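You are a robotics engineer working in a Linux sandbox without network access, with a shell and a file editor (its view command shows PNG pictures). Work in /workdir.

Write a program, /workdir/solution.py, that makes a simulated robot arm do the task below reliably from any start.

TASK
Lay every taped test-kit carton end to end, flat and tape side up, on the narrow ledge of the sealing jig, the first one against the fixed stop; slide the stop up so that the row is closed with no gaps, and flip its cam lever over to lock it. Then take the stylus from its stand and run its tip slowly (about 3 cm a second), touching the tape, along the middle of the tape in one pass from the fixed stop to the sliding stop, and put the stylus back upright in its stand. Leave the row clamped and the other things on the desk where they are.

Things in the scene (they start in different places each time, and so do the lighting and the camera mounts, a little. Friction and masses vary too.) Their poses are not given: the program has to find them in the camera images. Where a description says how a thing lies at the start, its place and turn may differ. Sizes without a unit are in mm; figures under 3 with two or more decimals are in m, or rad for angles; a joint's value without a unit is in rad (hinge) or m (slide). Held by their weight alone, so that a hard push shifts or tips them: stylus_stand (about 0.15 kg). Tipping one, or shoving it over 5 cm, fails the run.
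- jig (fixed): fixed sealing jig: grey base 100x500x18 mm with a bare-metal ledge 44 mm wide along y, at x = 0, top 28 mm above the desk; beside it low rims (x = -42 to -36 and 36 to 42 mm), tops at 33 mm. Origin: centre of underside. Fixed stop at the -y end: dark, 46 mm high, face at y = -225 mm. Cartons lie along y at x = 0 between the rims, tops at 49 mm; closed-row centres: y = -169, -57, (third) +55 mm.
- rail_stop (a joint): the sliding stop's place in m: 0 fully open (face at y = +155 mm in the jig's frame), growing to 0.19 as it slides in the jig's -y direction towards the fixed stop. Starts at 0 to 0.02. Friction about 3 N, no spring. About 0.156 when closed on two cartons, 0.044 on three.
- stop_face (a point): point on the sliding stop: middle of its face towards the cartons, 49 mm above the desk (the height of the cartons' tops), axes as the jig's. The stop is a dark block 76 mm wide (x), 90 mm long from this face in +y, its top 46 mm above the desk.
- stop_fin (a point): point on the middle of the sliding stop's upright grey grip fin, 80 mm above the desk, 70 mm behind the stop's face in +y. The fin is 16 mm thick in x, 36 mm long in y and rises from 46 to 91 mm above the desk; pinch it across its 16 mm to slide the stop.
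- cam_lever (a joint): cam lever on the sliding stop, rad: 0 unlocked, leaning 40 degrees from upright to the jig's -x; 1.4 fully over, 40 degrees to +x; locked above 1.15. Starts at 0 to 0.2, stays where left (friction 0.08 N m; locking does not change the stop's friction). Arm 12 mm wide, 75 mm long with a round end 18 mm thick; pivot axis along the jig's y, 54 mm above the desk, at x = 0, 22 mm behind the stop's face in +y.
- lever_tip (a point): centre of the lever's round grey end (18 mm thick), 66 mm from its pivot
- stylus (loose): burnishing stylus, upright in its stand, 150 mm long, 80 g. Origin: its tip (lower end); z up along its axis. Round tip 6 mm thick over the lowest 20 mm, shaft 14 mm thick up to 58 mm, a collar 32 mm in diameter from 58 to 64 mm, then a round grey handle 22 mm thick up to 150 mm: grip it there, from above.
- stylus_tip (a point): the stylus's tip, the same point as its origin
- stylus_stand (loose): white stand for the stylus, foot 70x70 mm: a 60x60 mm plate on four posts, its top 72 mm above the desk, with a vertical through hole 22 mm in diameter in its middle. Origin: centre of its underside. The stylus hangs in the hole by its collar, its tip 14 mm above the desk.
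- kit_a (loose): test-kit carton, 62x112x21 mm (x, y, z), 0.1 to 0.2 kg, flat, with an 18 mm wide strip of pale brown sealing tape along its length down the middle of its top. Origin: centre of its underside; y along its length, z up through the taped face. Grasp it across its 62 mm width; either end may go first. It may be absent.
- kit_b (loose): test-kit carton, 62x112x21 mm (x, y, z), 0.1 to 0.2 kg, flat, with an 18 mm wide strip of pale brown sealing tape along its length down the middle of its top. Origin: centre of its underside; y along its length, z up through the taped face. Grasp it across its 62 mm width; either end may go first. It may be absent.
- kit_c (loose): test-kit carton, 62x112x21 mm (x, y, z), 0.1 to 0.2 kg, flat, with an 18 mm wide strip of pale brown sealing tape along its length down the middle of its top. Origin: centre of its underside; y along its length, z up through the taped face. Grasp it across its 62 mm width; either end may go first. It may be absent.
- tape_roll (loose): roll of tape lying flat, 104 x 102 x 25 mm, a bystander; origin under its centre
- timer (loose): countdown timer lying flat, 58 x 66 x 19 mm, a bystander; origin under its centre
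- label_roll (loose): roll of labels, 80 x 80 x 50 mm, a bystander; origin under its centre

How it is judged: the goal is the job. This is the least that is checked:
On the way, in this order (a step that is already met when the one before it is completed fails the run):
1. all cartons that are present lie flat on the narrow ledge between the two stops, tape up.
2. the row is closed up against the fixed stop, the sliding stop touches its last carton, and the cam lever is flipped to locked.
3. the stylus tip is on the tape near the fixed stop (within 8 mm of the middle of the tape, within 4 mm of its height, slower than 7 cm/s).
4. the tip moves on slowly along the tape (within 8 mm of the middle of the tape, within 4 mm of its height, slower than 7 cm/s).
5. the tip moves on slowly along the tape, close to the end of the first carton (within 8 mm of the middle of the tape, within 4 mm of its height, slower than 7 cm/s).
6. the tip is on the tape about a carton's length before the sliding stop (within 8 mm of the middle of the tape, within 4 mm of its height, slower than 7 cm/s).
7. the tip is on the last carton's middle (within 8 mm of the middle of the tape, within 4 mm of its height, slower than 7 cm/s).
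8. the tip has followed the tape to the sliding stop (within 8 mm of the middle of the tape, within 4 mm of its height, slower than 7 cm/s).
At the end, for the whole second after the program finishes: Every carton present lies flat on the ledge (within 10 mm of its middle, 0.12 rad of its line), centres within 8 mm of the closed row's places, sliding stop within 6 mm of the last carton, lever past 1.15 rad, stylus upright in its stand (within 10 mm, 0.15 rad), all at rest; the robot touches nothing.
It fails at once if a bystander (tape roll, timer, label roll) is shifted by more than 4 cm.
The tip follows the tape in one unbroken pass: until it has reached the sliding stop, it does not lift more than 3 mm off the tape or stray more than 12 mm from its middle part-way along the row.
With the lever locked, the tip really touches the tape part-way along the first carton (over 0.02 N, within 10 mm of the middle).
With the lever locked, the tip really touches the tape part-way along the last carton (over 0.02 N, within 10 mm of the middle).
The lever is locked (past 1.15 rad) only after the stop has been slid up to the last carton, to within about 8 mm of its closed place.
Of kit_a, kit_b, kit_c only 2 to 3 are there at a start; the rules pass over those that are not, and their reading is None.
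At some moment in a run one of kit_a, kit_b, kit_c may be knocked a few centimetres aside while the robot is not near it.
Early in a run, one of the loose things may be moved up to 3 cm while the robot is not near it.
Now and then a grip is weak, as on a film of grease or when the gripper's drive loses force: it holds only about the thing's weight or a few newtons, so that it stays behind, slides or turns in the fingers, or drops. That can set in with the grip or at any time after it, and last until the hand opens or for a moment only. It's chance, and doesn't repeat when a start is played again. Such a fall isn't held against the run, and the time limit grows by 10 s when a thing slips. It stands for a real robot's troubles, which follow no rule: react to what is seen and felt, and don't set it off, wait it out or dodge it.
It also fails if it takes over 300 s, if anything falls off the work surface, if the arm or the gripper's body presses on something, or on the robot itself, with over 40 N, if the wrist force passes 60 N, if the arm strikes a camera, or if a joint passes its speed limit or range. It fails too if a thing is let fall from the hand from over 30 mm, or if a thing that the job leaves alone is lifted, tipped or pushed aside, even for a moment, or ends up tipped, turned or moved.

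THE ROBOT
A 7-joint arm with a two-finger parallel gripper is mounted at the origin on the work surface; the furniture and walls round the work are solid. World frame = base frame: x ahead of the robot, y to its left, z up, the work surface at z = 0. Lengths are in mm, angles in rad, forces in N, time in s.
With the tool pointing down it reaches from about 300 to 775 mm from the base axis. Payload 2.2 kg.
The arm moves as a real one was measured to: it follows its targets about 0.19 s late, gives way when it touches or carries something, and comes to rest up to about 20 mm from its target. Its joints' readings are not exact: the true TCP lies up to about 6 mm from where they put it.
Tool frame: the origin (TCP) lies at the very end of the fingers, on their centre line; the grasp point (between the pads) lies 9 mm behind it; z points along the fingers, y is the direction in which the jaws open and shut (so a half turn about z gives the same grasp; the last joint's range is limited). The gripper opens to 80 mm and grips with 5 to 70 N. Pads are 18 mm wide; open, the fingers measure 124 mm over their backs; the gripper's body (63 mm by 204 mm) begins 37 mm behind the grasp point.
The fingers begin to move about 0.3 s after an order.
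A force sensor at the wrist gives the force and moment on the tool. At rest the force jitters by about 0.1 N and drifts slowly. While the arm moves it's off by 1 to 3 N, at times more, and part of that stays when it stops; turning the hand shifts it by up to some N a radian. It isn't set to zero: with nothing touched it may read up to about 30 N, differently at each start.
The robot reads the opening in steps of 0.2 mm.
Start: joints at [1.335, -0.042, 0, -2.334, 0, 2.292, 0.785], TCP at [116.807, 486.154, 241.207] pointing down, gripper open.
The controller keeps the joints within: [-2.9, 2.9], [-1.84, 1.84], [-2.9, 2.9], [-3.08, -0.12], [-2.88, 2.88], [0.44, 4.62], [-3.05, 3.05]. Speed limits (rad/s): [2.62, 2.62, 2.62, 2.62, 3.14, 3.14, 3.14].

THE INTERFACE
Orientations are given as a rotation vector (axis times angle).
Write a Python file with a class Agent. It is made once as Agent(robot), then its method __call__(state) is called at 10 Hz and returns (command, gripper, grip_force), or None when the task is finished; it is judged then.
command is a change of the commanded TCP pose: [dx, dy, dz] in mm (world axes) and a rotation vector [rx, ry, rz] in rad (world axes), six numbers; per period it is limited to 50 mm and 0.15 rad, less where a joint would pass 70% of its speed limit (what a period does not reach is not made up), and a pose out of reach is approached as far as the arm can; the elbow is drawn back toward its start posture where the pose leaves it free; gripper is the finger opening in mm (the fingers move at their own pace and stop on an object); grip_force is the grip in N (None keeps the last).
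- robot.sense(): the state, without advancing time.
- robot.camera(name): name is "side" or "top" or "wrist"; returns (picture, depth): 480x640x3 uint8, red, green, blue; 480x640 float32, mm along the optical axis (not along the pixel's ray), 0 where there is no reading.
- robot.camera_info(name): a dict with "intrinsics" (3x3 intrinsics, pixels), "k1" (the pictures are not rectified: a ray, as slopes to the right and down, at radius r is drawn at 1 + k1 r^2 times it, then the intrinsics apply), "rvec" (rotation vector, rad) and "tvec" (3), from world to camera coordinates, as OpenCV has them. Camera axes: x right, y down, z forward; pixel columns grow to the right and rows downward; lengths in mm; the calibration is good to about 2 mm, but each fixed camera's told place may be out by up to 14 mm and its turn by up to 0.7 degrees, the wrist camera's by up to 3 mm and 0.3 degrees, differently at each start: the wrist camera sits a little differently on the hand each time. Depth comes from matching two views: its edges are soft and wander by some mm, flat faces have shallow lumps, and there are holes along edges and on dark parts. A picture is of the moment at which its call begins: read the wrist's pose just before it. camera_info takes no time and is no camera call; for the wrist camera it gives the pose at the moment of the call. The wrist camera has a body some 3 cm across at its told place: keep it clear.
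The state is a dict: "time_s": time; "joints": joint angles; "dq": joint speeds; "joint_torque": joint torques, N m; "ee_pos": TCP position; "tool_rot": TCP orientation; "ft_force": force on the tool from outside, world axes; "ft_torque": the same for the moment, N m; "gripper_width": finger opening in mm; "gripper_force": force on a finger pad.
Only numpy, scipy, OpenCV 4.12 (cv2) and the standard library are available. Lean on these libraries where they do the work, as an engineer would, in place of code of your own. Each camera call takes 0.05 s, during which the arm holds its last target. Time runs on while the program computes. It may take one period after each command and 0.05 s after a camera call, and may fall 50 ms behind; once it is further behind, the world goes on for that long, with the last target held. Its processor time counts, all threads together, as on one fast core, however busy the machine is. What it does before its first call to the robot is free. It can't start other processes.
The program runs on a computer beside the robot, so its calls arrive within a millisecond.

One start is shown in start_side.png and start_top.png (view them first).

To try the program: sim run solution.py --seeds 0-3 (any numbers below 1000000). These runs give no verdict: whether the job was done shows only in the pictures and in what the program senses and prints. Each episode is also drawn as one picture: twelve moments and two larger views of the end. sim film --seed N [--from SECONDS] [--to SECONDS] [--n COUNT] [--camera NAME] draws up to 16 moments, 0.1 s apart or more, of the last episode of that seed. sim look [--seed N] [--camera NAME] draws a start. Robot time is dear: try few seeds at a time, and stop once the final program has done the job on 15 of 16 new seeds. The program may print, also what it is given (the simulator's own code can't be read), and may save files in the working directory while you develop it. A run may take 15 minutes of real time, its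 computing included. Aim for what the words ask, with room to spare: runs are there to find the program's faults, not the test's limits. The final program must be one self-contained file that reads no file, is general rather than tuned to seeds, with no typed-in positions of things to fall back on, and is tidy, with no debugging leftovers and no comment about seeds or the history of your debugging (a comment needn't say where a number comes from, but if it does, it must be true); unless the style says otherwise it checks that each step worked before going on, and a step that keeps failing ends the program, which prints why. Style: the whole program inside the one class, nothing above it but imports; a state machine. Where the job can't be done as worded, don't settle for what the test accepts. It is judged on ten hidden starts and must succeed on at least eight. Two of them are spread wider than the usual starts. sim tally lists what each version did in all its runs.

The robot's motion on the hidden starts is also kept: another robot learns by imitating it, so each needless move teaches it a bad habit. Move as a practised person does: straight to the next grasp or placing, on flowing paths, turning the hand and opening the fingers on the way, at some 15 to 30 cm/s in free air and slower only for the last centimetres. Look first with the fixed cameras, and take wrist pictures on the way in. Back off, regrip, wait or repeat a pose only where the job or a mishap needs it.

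View /workdir/start_side.png

View /workdir/start_top.png

```bash
cd /workdir; ls -la; sim --help; sim run --help; sim look --help; sim film --help; nproc; python3 -c "import cv2, scipy, numpy; print(cv2.__version__, scipy.__version__, numpy.__version__)"; pip list 2>/dev/null
```

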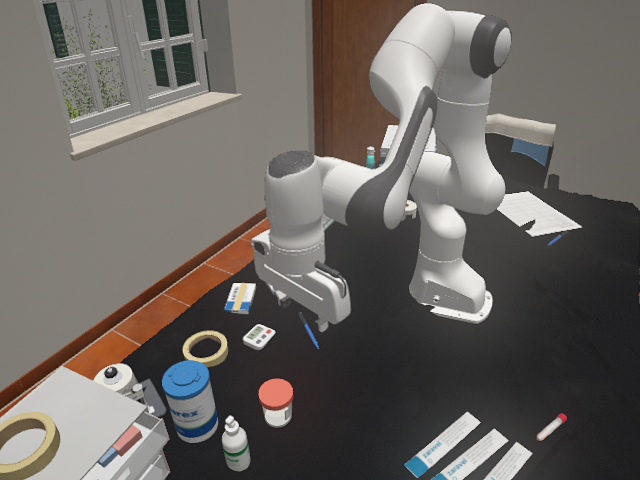

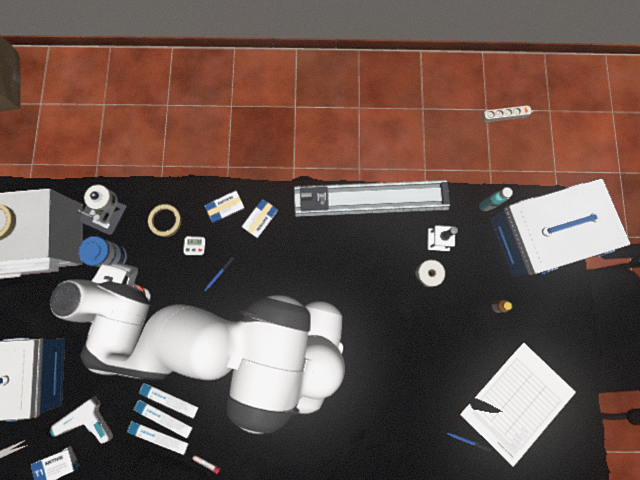

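```text
total 944
drwxr-xr-x  3 agent agent   4096 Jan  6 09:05 .
drwxr-xr-x 23 root  root    4096 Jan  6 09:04 ..
drwxr-xr-x  2 agent agent   4096 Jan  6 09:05 pics
-rw-r--r--  1 agent agent 409060 Jan  1  1970 start_side.png
-rw-r--r--  1 agent agent 544577 Jan  1  1970 start_top.png
usage: sim [-h] {run,look,film,tally} ...

positional arguments:
  {run,look,film,tally}

options:
  -h, --help            show this help message and exit
usage: sim run [-h] [--seeds SEEDS] [--film] program

positional arguments:
  program

options:
  -h, --help     show this help message and exit
  --seeds SEEDS
  --film
usage: sim look [-h] [--seed SEED] [--camera CAMERA]

options:
  -h, --help       show this help message and exit
  --seed SEED
  --camera CAMERA
usage: sim film [-h] [--seed SEED] [--from START] [--to STOP] [--n N]
                [--camera CAMERA]

options:
  -h, --help       show this help message and exit
  --seed SEED
  --from START
  --to STOP
  --n N
  --camera CAMERA
4
4.12.0 1.16.1 2.3.5
```

```bash
cd /workdir; for s in 1 2 3 4 5 6; do sim look --seed $s --camera top; done; sim look --seed 1 --camera wrist; ls pics; sim tally
```

```text
picture: /workdir/pics/look_1.png
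picture: /workdir/pics/look_2.png
picture: /workdir/pics/look_3.png
picture: /workdir/pics/look_4.png
picture: /workdir/pics/look_5.png
picture: /workdir/pics/look_6.png
picture: /workdir/pics/look_7.png
look_1.png
look_2.png
look_3.png
look_4.png
look_5.png
look_6.png
look_7.png
no runs yet
```

```bash
cd /workdir; python3 -c "
import cv2,numpy as np
im=[cv2.imread(f'pics/look_{i}.png') for i in range(1,8)]
print([i.shape for i in im])
cv2.imwrite('m.png',np.vstack([np.hstack(im[i:i+2]) for i in (0,2,4)]))"
```

View /workdir/m.png

View /workdir/pics/look_7.png

```text
[(480, 640, 3), (480, 640, 3), (480, 640, 3), (480, 640, 3), (480, 640, 3), (480, 640, 3), (480, 640, 3)]
```

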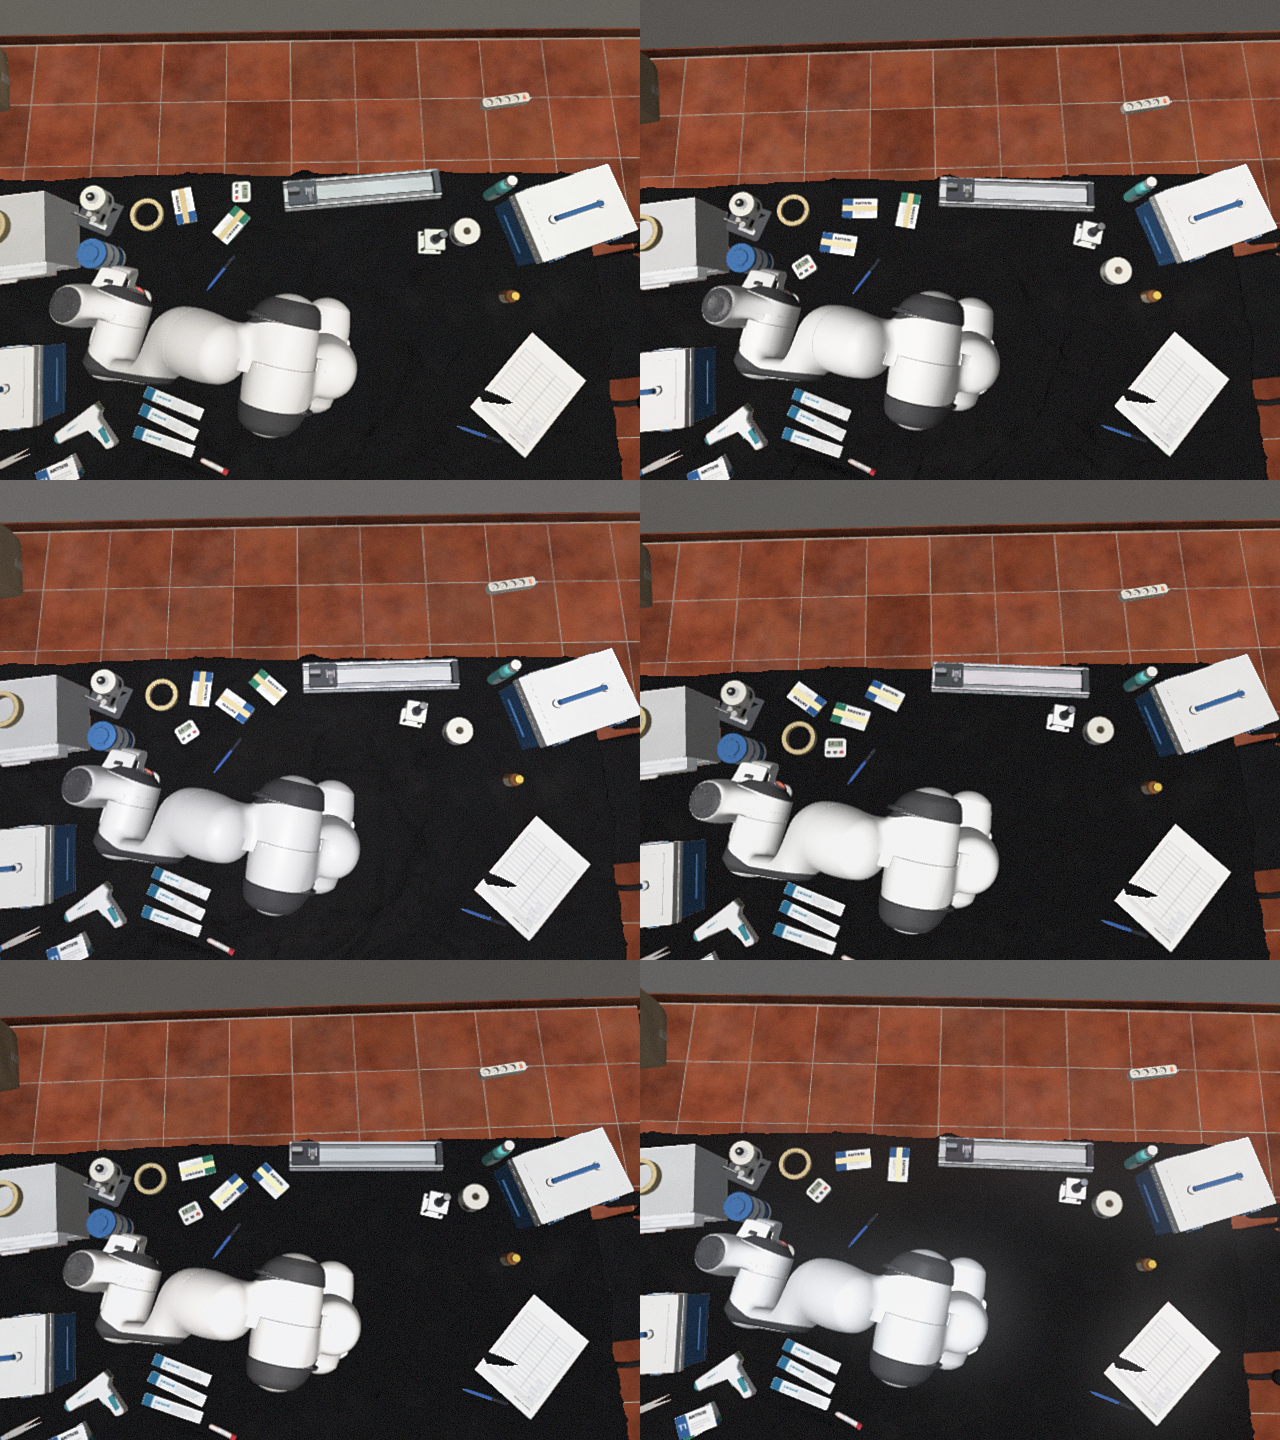

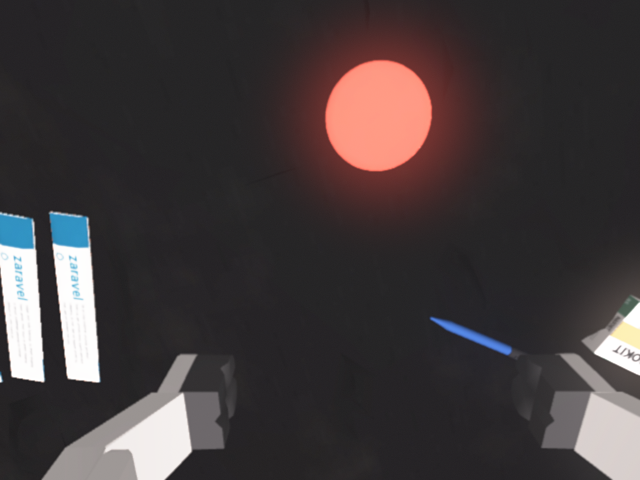

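```bash
cd /workdir; mkdir -p d; cat > probe.py <<'E'
import numpy as np, pickle, time
class Agent:
    def __init__(s, robot):
        s.r=robot
    def __call__(s, st):
        out={'st':st}
        for n in ('top','side','wrist'):
            out[n]=(s.r.camera_info(n),)+tuple(s.r.camera(n))
            print(n,out[n][0])
        print(st)
        pickle.dump(out,open('d/start_%d.pkl'%(time.time()*10%1e6),'wb'))
        return None
E
sim run probe.py --seeds 1-2; ls d
```

```text
seed 1: ran (1.45 s)
  peaks (forces smoothed over 0.04 s; joint_speed as a share of its limit): {'wrist_N': 0.04, 'joint_speed': 0.0}
  printed:
    top {'intrinsics': array([[441.24371492,   0.        , 315.23653277],
           [  0.        , 441.24371492, 234.23441729],
           [  0.        ,   0.        ,   1.        ]]), 'k1': -0.01170741234008685, 'rvec': array([ 2.11305894, -2.15340145,  0.18004701]), 'tvec': array([  26.20375018,  320.76561248, 1339.56810857])}
    side {'intrinsics': array([[451.03565389,   0.        , 316.85142942],
           [  0.        , 451.03565389, 234.93028627],
           [  0.        ,   0.        ,   1.        ]]), 'k1': -0.07180014542409072, 'rvec': array([ 0.59717756, -2.48701747,  1.38703887]), 'tvec': array([ 283.4045718 ,  149.25399741, 1269.54622013])}
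    wrist {'intrinsics': array([[385.39268417,   0.        , 318.71402778],
           [  0.        , 385.39268417, 239.28080574],
           [  0.        ,   0.        ,   1.        ]]), 'k1': 0.0011589424671550497, 'rvec': array([-2.77705272,  0.32887156,  0.05789905]), 'tvec': array([ 18.06555097, 426.66099656, 505.04298783])}
    {'time_s': 0.0, 'joints': array([ 1.33490603e+00, -3.55346947e-02,  1.06755685e-04, -2.33384433e+00,
            9.96614279e-06,  2.29257970e+00,  7.85384970e-01]), 'dq': array([-0.00213482, -0.0002214 ,  0.00268264,  0.00208044,  0.00147885,
            0.00223179,  0.0012847 ]), 'joint_torque': array([-4.28750951e-02, -2.76713959e+01,  7.58843975e-03,  2.13211961e+01,
            5.08768237e-01,  2.46046208e+00,  3.52212189e-02]), 'ee_pos': array([116.71080942, 485.78718598, 238.27879297]), 'tool_rot': array([ 2.46451061,  1.94254636, -0.00706438]), 'ft_force': array([ 0.70783522, -4.88467585, -2.16749343]), 'ft_torque': array([-0.05449617,  0.00721856, -0.04903409]), 'gripper_force': 0.0, 'gripper_width': 80.51}
seed 2: ran (1.45 s)
  peaks (forces smoothed over 0.04 s; joint_speed as a share of its limit): {'wrist_N': 0.04, 'joint_speed': 0.0}
  printed:
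    top {'intrinsics': array([[441.24371492,   0.        , 315.23653277],
           [  0.        , 441.24371492, 234.23441729],
           [  0.        ,   0.        ,   1.        ]]), 'k1': -0.01170741234008685, 'rvec': array([ 2.08422492, -2.15032531,  0.19527783]), 'tvec': array([  28.06533997,  351.75189397, 1370.14506968])}
    side {'intrinsics': array([[451.03565389,   0.        , 316.85142942],
           [  0.        , 451.03565389, 234.93028627],
           [  0.        ,   0.        ,   1.        ]]), 'k1': -0.07180014542409072, 'rvec': array([ 0.60642336, -2.45471656,  1.36721336]), 'tvec': array([ 336.20598827,  151.94359459, 1252.77962267])}
    wrist {'intrinsics': array([[385.39268417,   0.        , 318.71402778],
           [  0.        , 385.39268417, 239.28080574],
           [  0.        ,   0.        ,   1.        ]]), 'k1': 0.0011589424671550497, 'rvec': array([-2.77705272,  0.32887156,  0.05789905]), 'tvec': array([ 18.06841344, 426.6603659 , 505.04242798])}
    {'time_s': 0.0, 'joints': array([ 1.33495402e+00, -3.55334744e-02,  1.29684925e-04, -2.33381217e+00,
           -2.88212196e-05,  2.29260830e+00,  7.85408729e-01]), 'dq': array([ 0.00153206,  0.00076905,  0.00149006, -0.00187686,  0.00117241,
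            0.00096514,  0.00051734]), 'joint_torque': array([-5.08856298e-02, -2.77196323e+01, -7.09540635e-02,  2.12580661e+01,
            4.76353018e-01,  2.44384519e+00, -2.07988153e-02]), 'ee_pos': array([116.68499967, 485.81340511, 238.29444266]), 'tool_rot': array([ 2.4644504 ,  1.94264444, -0.00696177]), 'ft_force': array([-0.20198931, -1.77791533, -7.23134243]), 'ft_torque': array([ 0.05153959,  0.1080073 , -0.02919544]), 'gripper_force': 0.0, 'gripper_width': 80.51}
2 run
start_267335.pkl
start_267336.pkl
```

```bash
cd /workdir; cat > u.py <<'E'
import numpy as np, cv2, pickle
from scipy.spatial.transform import Rotation as R
np.set_printoptions(precision=3,suppress=True,linewidth=150)
def cloud(info,depth):
    K=info['intrinsics'];v,u=np.mgrid[:480,:640]
    x=(u-K[0,2])/K[0,0];y=(v-K[1,2])/K[1,1]
    a,b=x.copy(),y.copy()
    for _ in range(6):
        f=1+info['k1']*(a*a+b*b);a=x/f;b=y/f
    P=np.dstack([a*depth,b*depth,depth])
    Rm=R.from_rotvec(info['rvec']).as_matrix()
    return (P-info['tvec'])@Rm
def proj(info,P):
    Rm=R.from_rotvec(info['rvec']).as_matrix();K=info['intrinsics']
    c=P@Rm.T+info['tvec'];s=c[...,:2]/c[...,2:]
    s=s*(1+info['k1']*(s*s).sum(-1,keepdims=True))
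    return s*K[0,0]+K[:2,2]
def hm(info,depth,lo=-10,hi=100):
    z=cloud(info,depth)[...,2]
    c=cv2.applyColorMap(np.clip((z-lo)/(hi-lo)*255,0,255).astype(np.uint8),cv2.COLORMAP_TURBO);c[depth==0]=0
    return c
E
python3 -c "
from u import *
import glob
rows=[]
for f in sorted(glob.glob('d/start*')):
    d=pickle.load(open(f,'rb'))
    for n in ('top','side','wrist'):
        i=d[n][0];Rm=R.from_rotvec(i['rvec']).as_matrix();c=-Rm.T@i['tvec'];print(n,c)
    T=R.from_rotvec(d['st']['tool_rot']).as_matrix();print(T.T@(c-d['st']['ee_pos']),T.T@Rm.T,T,sep='\n')
    i,im,de=d['top']
    s=np.s_[150:300,60:540]
    rows+=[cv2.resize(x[s],None,fx=3,fy=3,interpolation=cv2.INTER_NEAREST) for x in (im[...,::-1],hm(i,de))]
    P=cloud(i,de)
    for u,v in((184,205),(231,226),(300,192),(430,185),(432,240),(100,250),(95,197),(500,188),(510,296)):print(u,v,P[v,u])
cv2.imwrite('m.png',np.vstack(rows))
"
```

View /workdir/m.png

```text
top [  91.922   22.066 1374.439]
side [-207.04  1020.1    794.275]
wrist [116.344 561.334 329.852]
[ 72.845 -18.004 -91.992]
[[-0.    -0.942 -0.335]
 [ 1.     0.    -0.   ]
 [ 0.    -0.335  0.942]]
[[ 0.234  0.972 -0.001]
 [ 0.972 -0.234 -0.006]
 [-0.006 -0.    -1.   ]]
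184 205 [424.569 433.177  16.995]
231 226 [354.079 283.451  17.218]
300 192 [451.335  64.9    48.074]
430 185 [ 473.812 -347.007   20.788]
432 240 [ 289.636 -328.718   70.704]
100 250 [267.801 628.524 143.782]
95 197 [438.25  683.328  84.267]
500 188 [ 435.665 -529.921  109.924]
510 296 [ 119.312 -549.543   65.75 ]
top [  85.207   10.716 1412.246]
side [-199.748 1019.976  790.777]
wrist [116.341 561.334 329.852]
[ 72.832 -17.968 -91.972]
[[-0.    -0.942 -0.335]
 [ 1.    -0.    -0.   ]
 [ 0.    -0.335  0.942]]
[[ 0.234  0.972 -0.001]
 [ 0.972 -0.234 -0.006]
 [-0.006  0.    -1.   ]]
184 205 [462.656 438.988  33.35 ]
231 226 [391.758 289.241  16.74 ]
300 192 [495.526  62.51   27.147]
430 185 [ 506.38  -363.068   23.296]
432 240 [ 325.937 -358.187   10.615]
100 250 [301.77  640.912 159.205]
95 197 [483.302 703.686  87.136]
500 188 [ 459.24  -546.559  124.92 ]
510 296 [ 137.171 -562.63    71.87 ]
```

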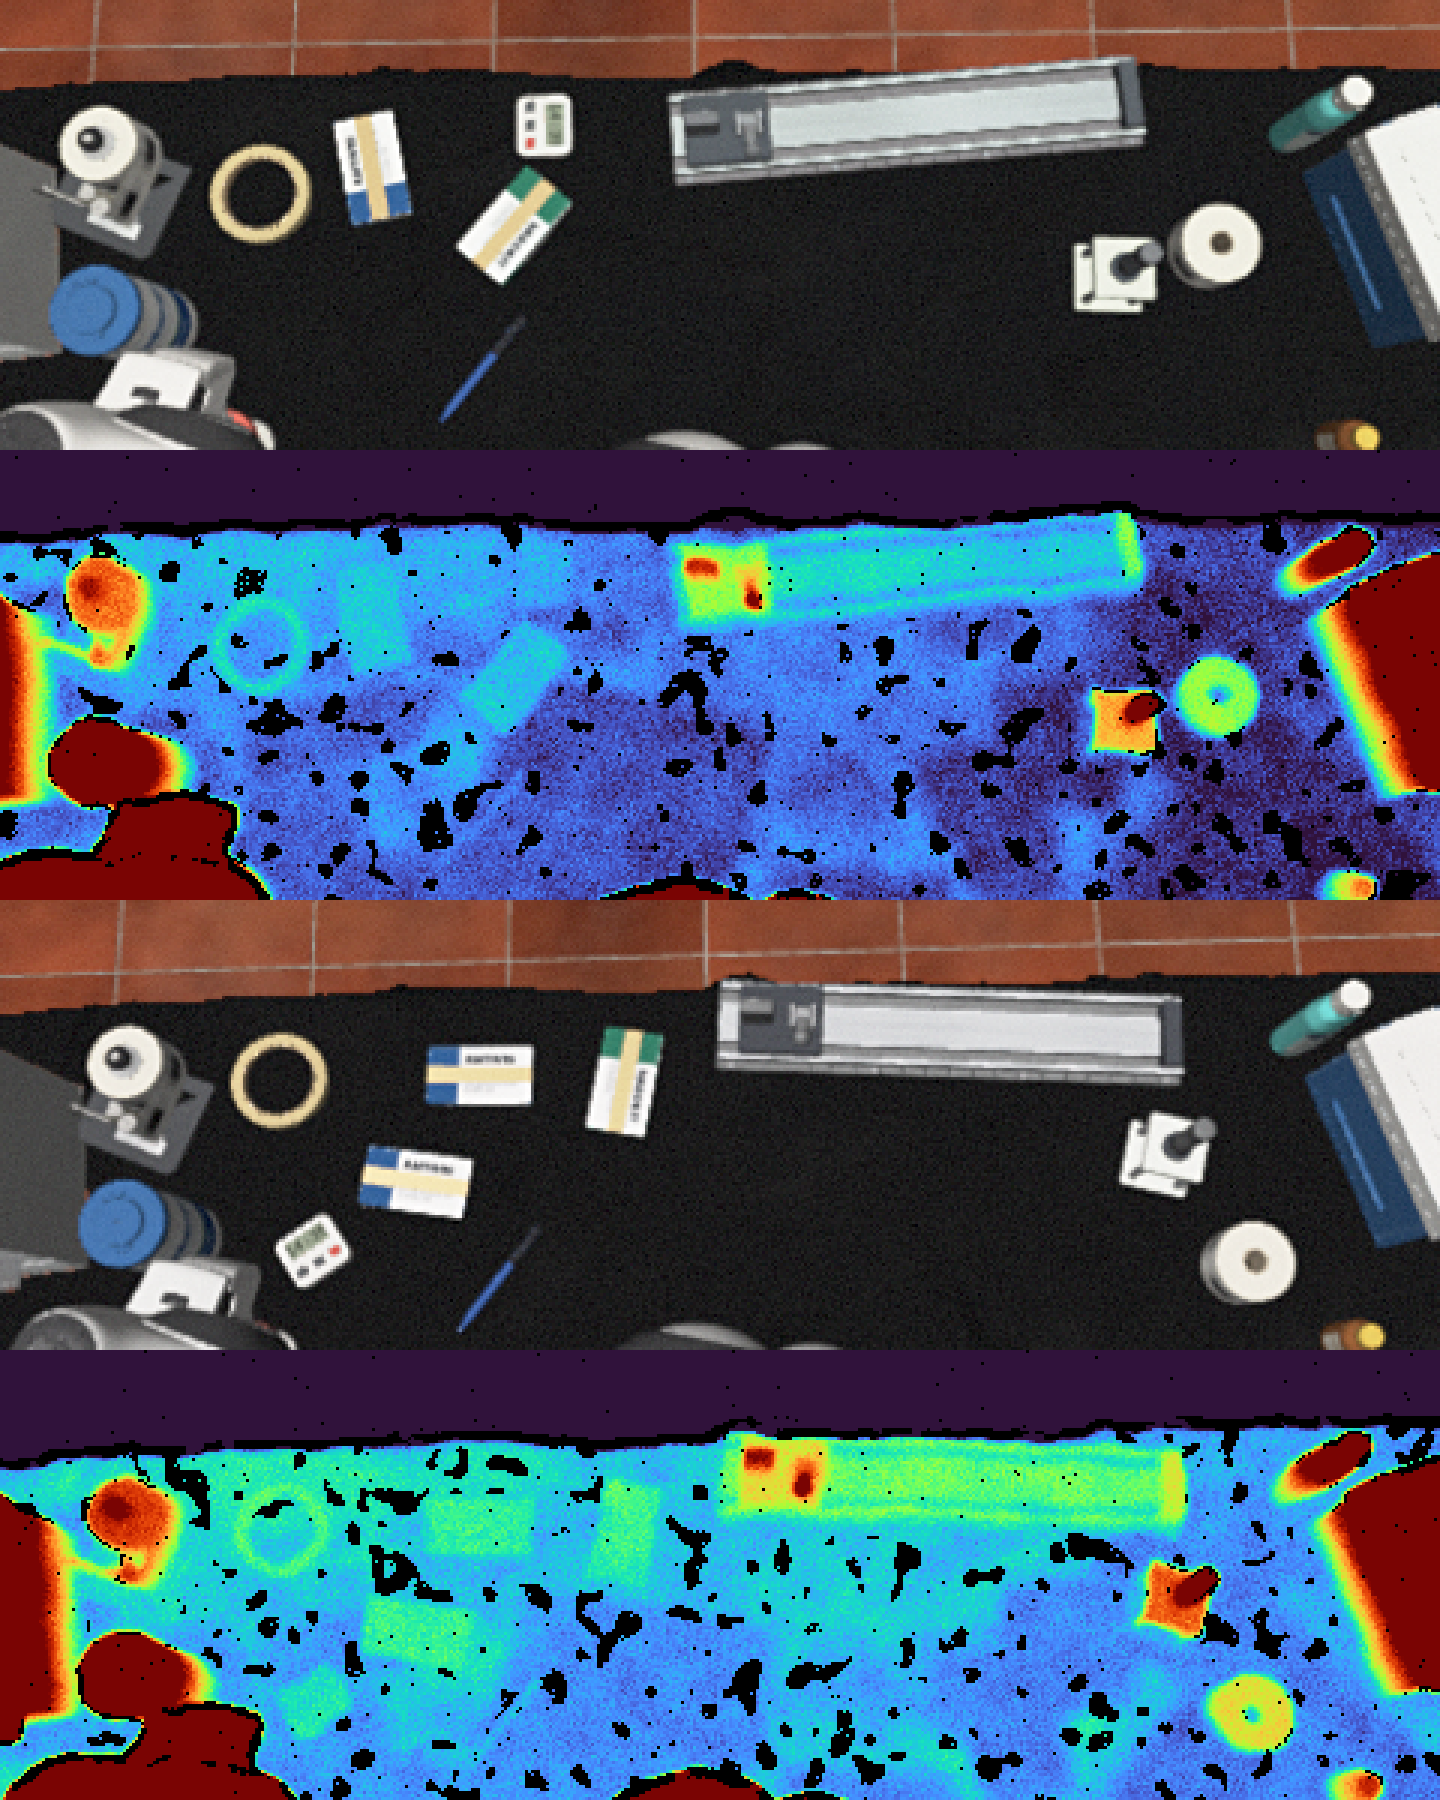

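```bash
cd /workdir; cat > probe.py <<'E'
import numpy as np, pickle
from scipy.spatial.transform import Rotation as R
class Agent:
    def __init__(s, robot):
        s.r=robot; s.g=s.run(); s.log=[]; s.pics=[]
        s.p=np.array([116.807,486.154,241.207]); s.yaw=1.335; s.w=80
    def pic(s,tag):
        st=s.r.sense(); s.pics.append((tag,st,s.r.camera_info('wrist'))+tuple(s.r.camera('wrist')))
    def go(s,p,yaw,T,wait=10,tag=None,mid=False):
        p0,y0=s.p.copy(),s.yaw; n=int(T*10)
        for i in range(1,n+1):
            t=i/n;a=t**3*(10-15*t+6*t*t)
            q=p0+(np.array(p)-p0)*a;y=y0+(yaw-y0)*a
            c=np.r_[q-s.p,0,0,y-s.yaw];s.p,s.yaw=q,y
            if mid and i==int(n*.6): s.pic(tag+'_mv')
            yield c
        for i in range(wait): yield np.zeros(6)
        if tag: s.pic(tag)
    def run(s):
        yield from s.go([354,283,130],2.35,2,tag='c130',mid=True)
        yield from s.go([354,283,60],2.35,1,tag='c60')
        yield from s.go([455,20,170],1.62,2,tag='stop',mid=True)
        yield from s.go([468,-290,120],1.62,2,tag='fix',mid=True)
        yield from s.go([468,-290,70],1.62,1,tag='fix70')
        for d in range(1,5): yield from s.go([468+2*d,-290,70],1.62,.1,wait=6)
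        for d in range(1,5): yield from s.go([476,-290,70+2*d],1.62,.1,wait=6)
        for d in range(1,5): yield from s.go([476,-290+2*d,78],1.62,.1,wait=6)
        yield from s.go([468,-290,230],1.62,1,wait=0)
        yield from s.go([290,-330,230],1.62,1.5,tag='st230')
        yield from s.go([290,-330,185],1.62,1,tag='st185')
        yield from s.go([460,-130,185],-1.52,3.5,tag='rev')
        s.w=0
        yield from s.go([460,-130,45],-1.52,1.5,tag='closed')
        for i in range(70):
            if abs(s.st['ft_force'][2]-s.log[-i-1][0]['ft_force'][2])>15: break
            s.p[2]-=.7; yield np.r_[0,0,-.7,0,0,0]
        yield from s.go(s.p,-1.52,.1,tag='touch')
        yield from s.go([460,-130,60],-1.52,3)
    def __call__(s, st):
        s.st=st
        c=next(s.g,None)
        s.log.append((st,s.p.copy(),s.yaw))
        if c is None:
            pickle.dump((s.log,s.pics),open('d/p1.pkl','wb'));return None
        return c,s.w,20
E
sim run probe.py --seeds 1; python3 -c "
from u import *
log,pics=pickle.load(open('d/p1.pkl','rb'))
for st,p,y in log:
    T=R.from_rotvec(st['tool_rot']);D=R.from_euler('z',y)*R.from_euler('x',np.pi)
    print('%.2f'%st['time_s'],p.round(1),(st['ee_pos']-p).round(1),((T*D.inv()).as_rotvec()*1000).round(0),st['ft_force'].round(1),st['gripper_width'])
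ims=[]
for t,st,i,im,de in pics:
    a=np.hstack([im[...,::-1],hm(i,de)]).copy();cv2.putText(a,t,(10,30),0,1,(0,255,0),2);ims.append(a)
print(len(ims))
cv2.imwrite('m.png',np.vstack(ims[:4]));cv2.imwrite('m2.png',np.vstack(ims[4:8]));cv2.imwrite('m3.png',np.vstack(ims[8:12]))
" > o.txt; sed 's/  */ /g' o.txt
```

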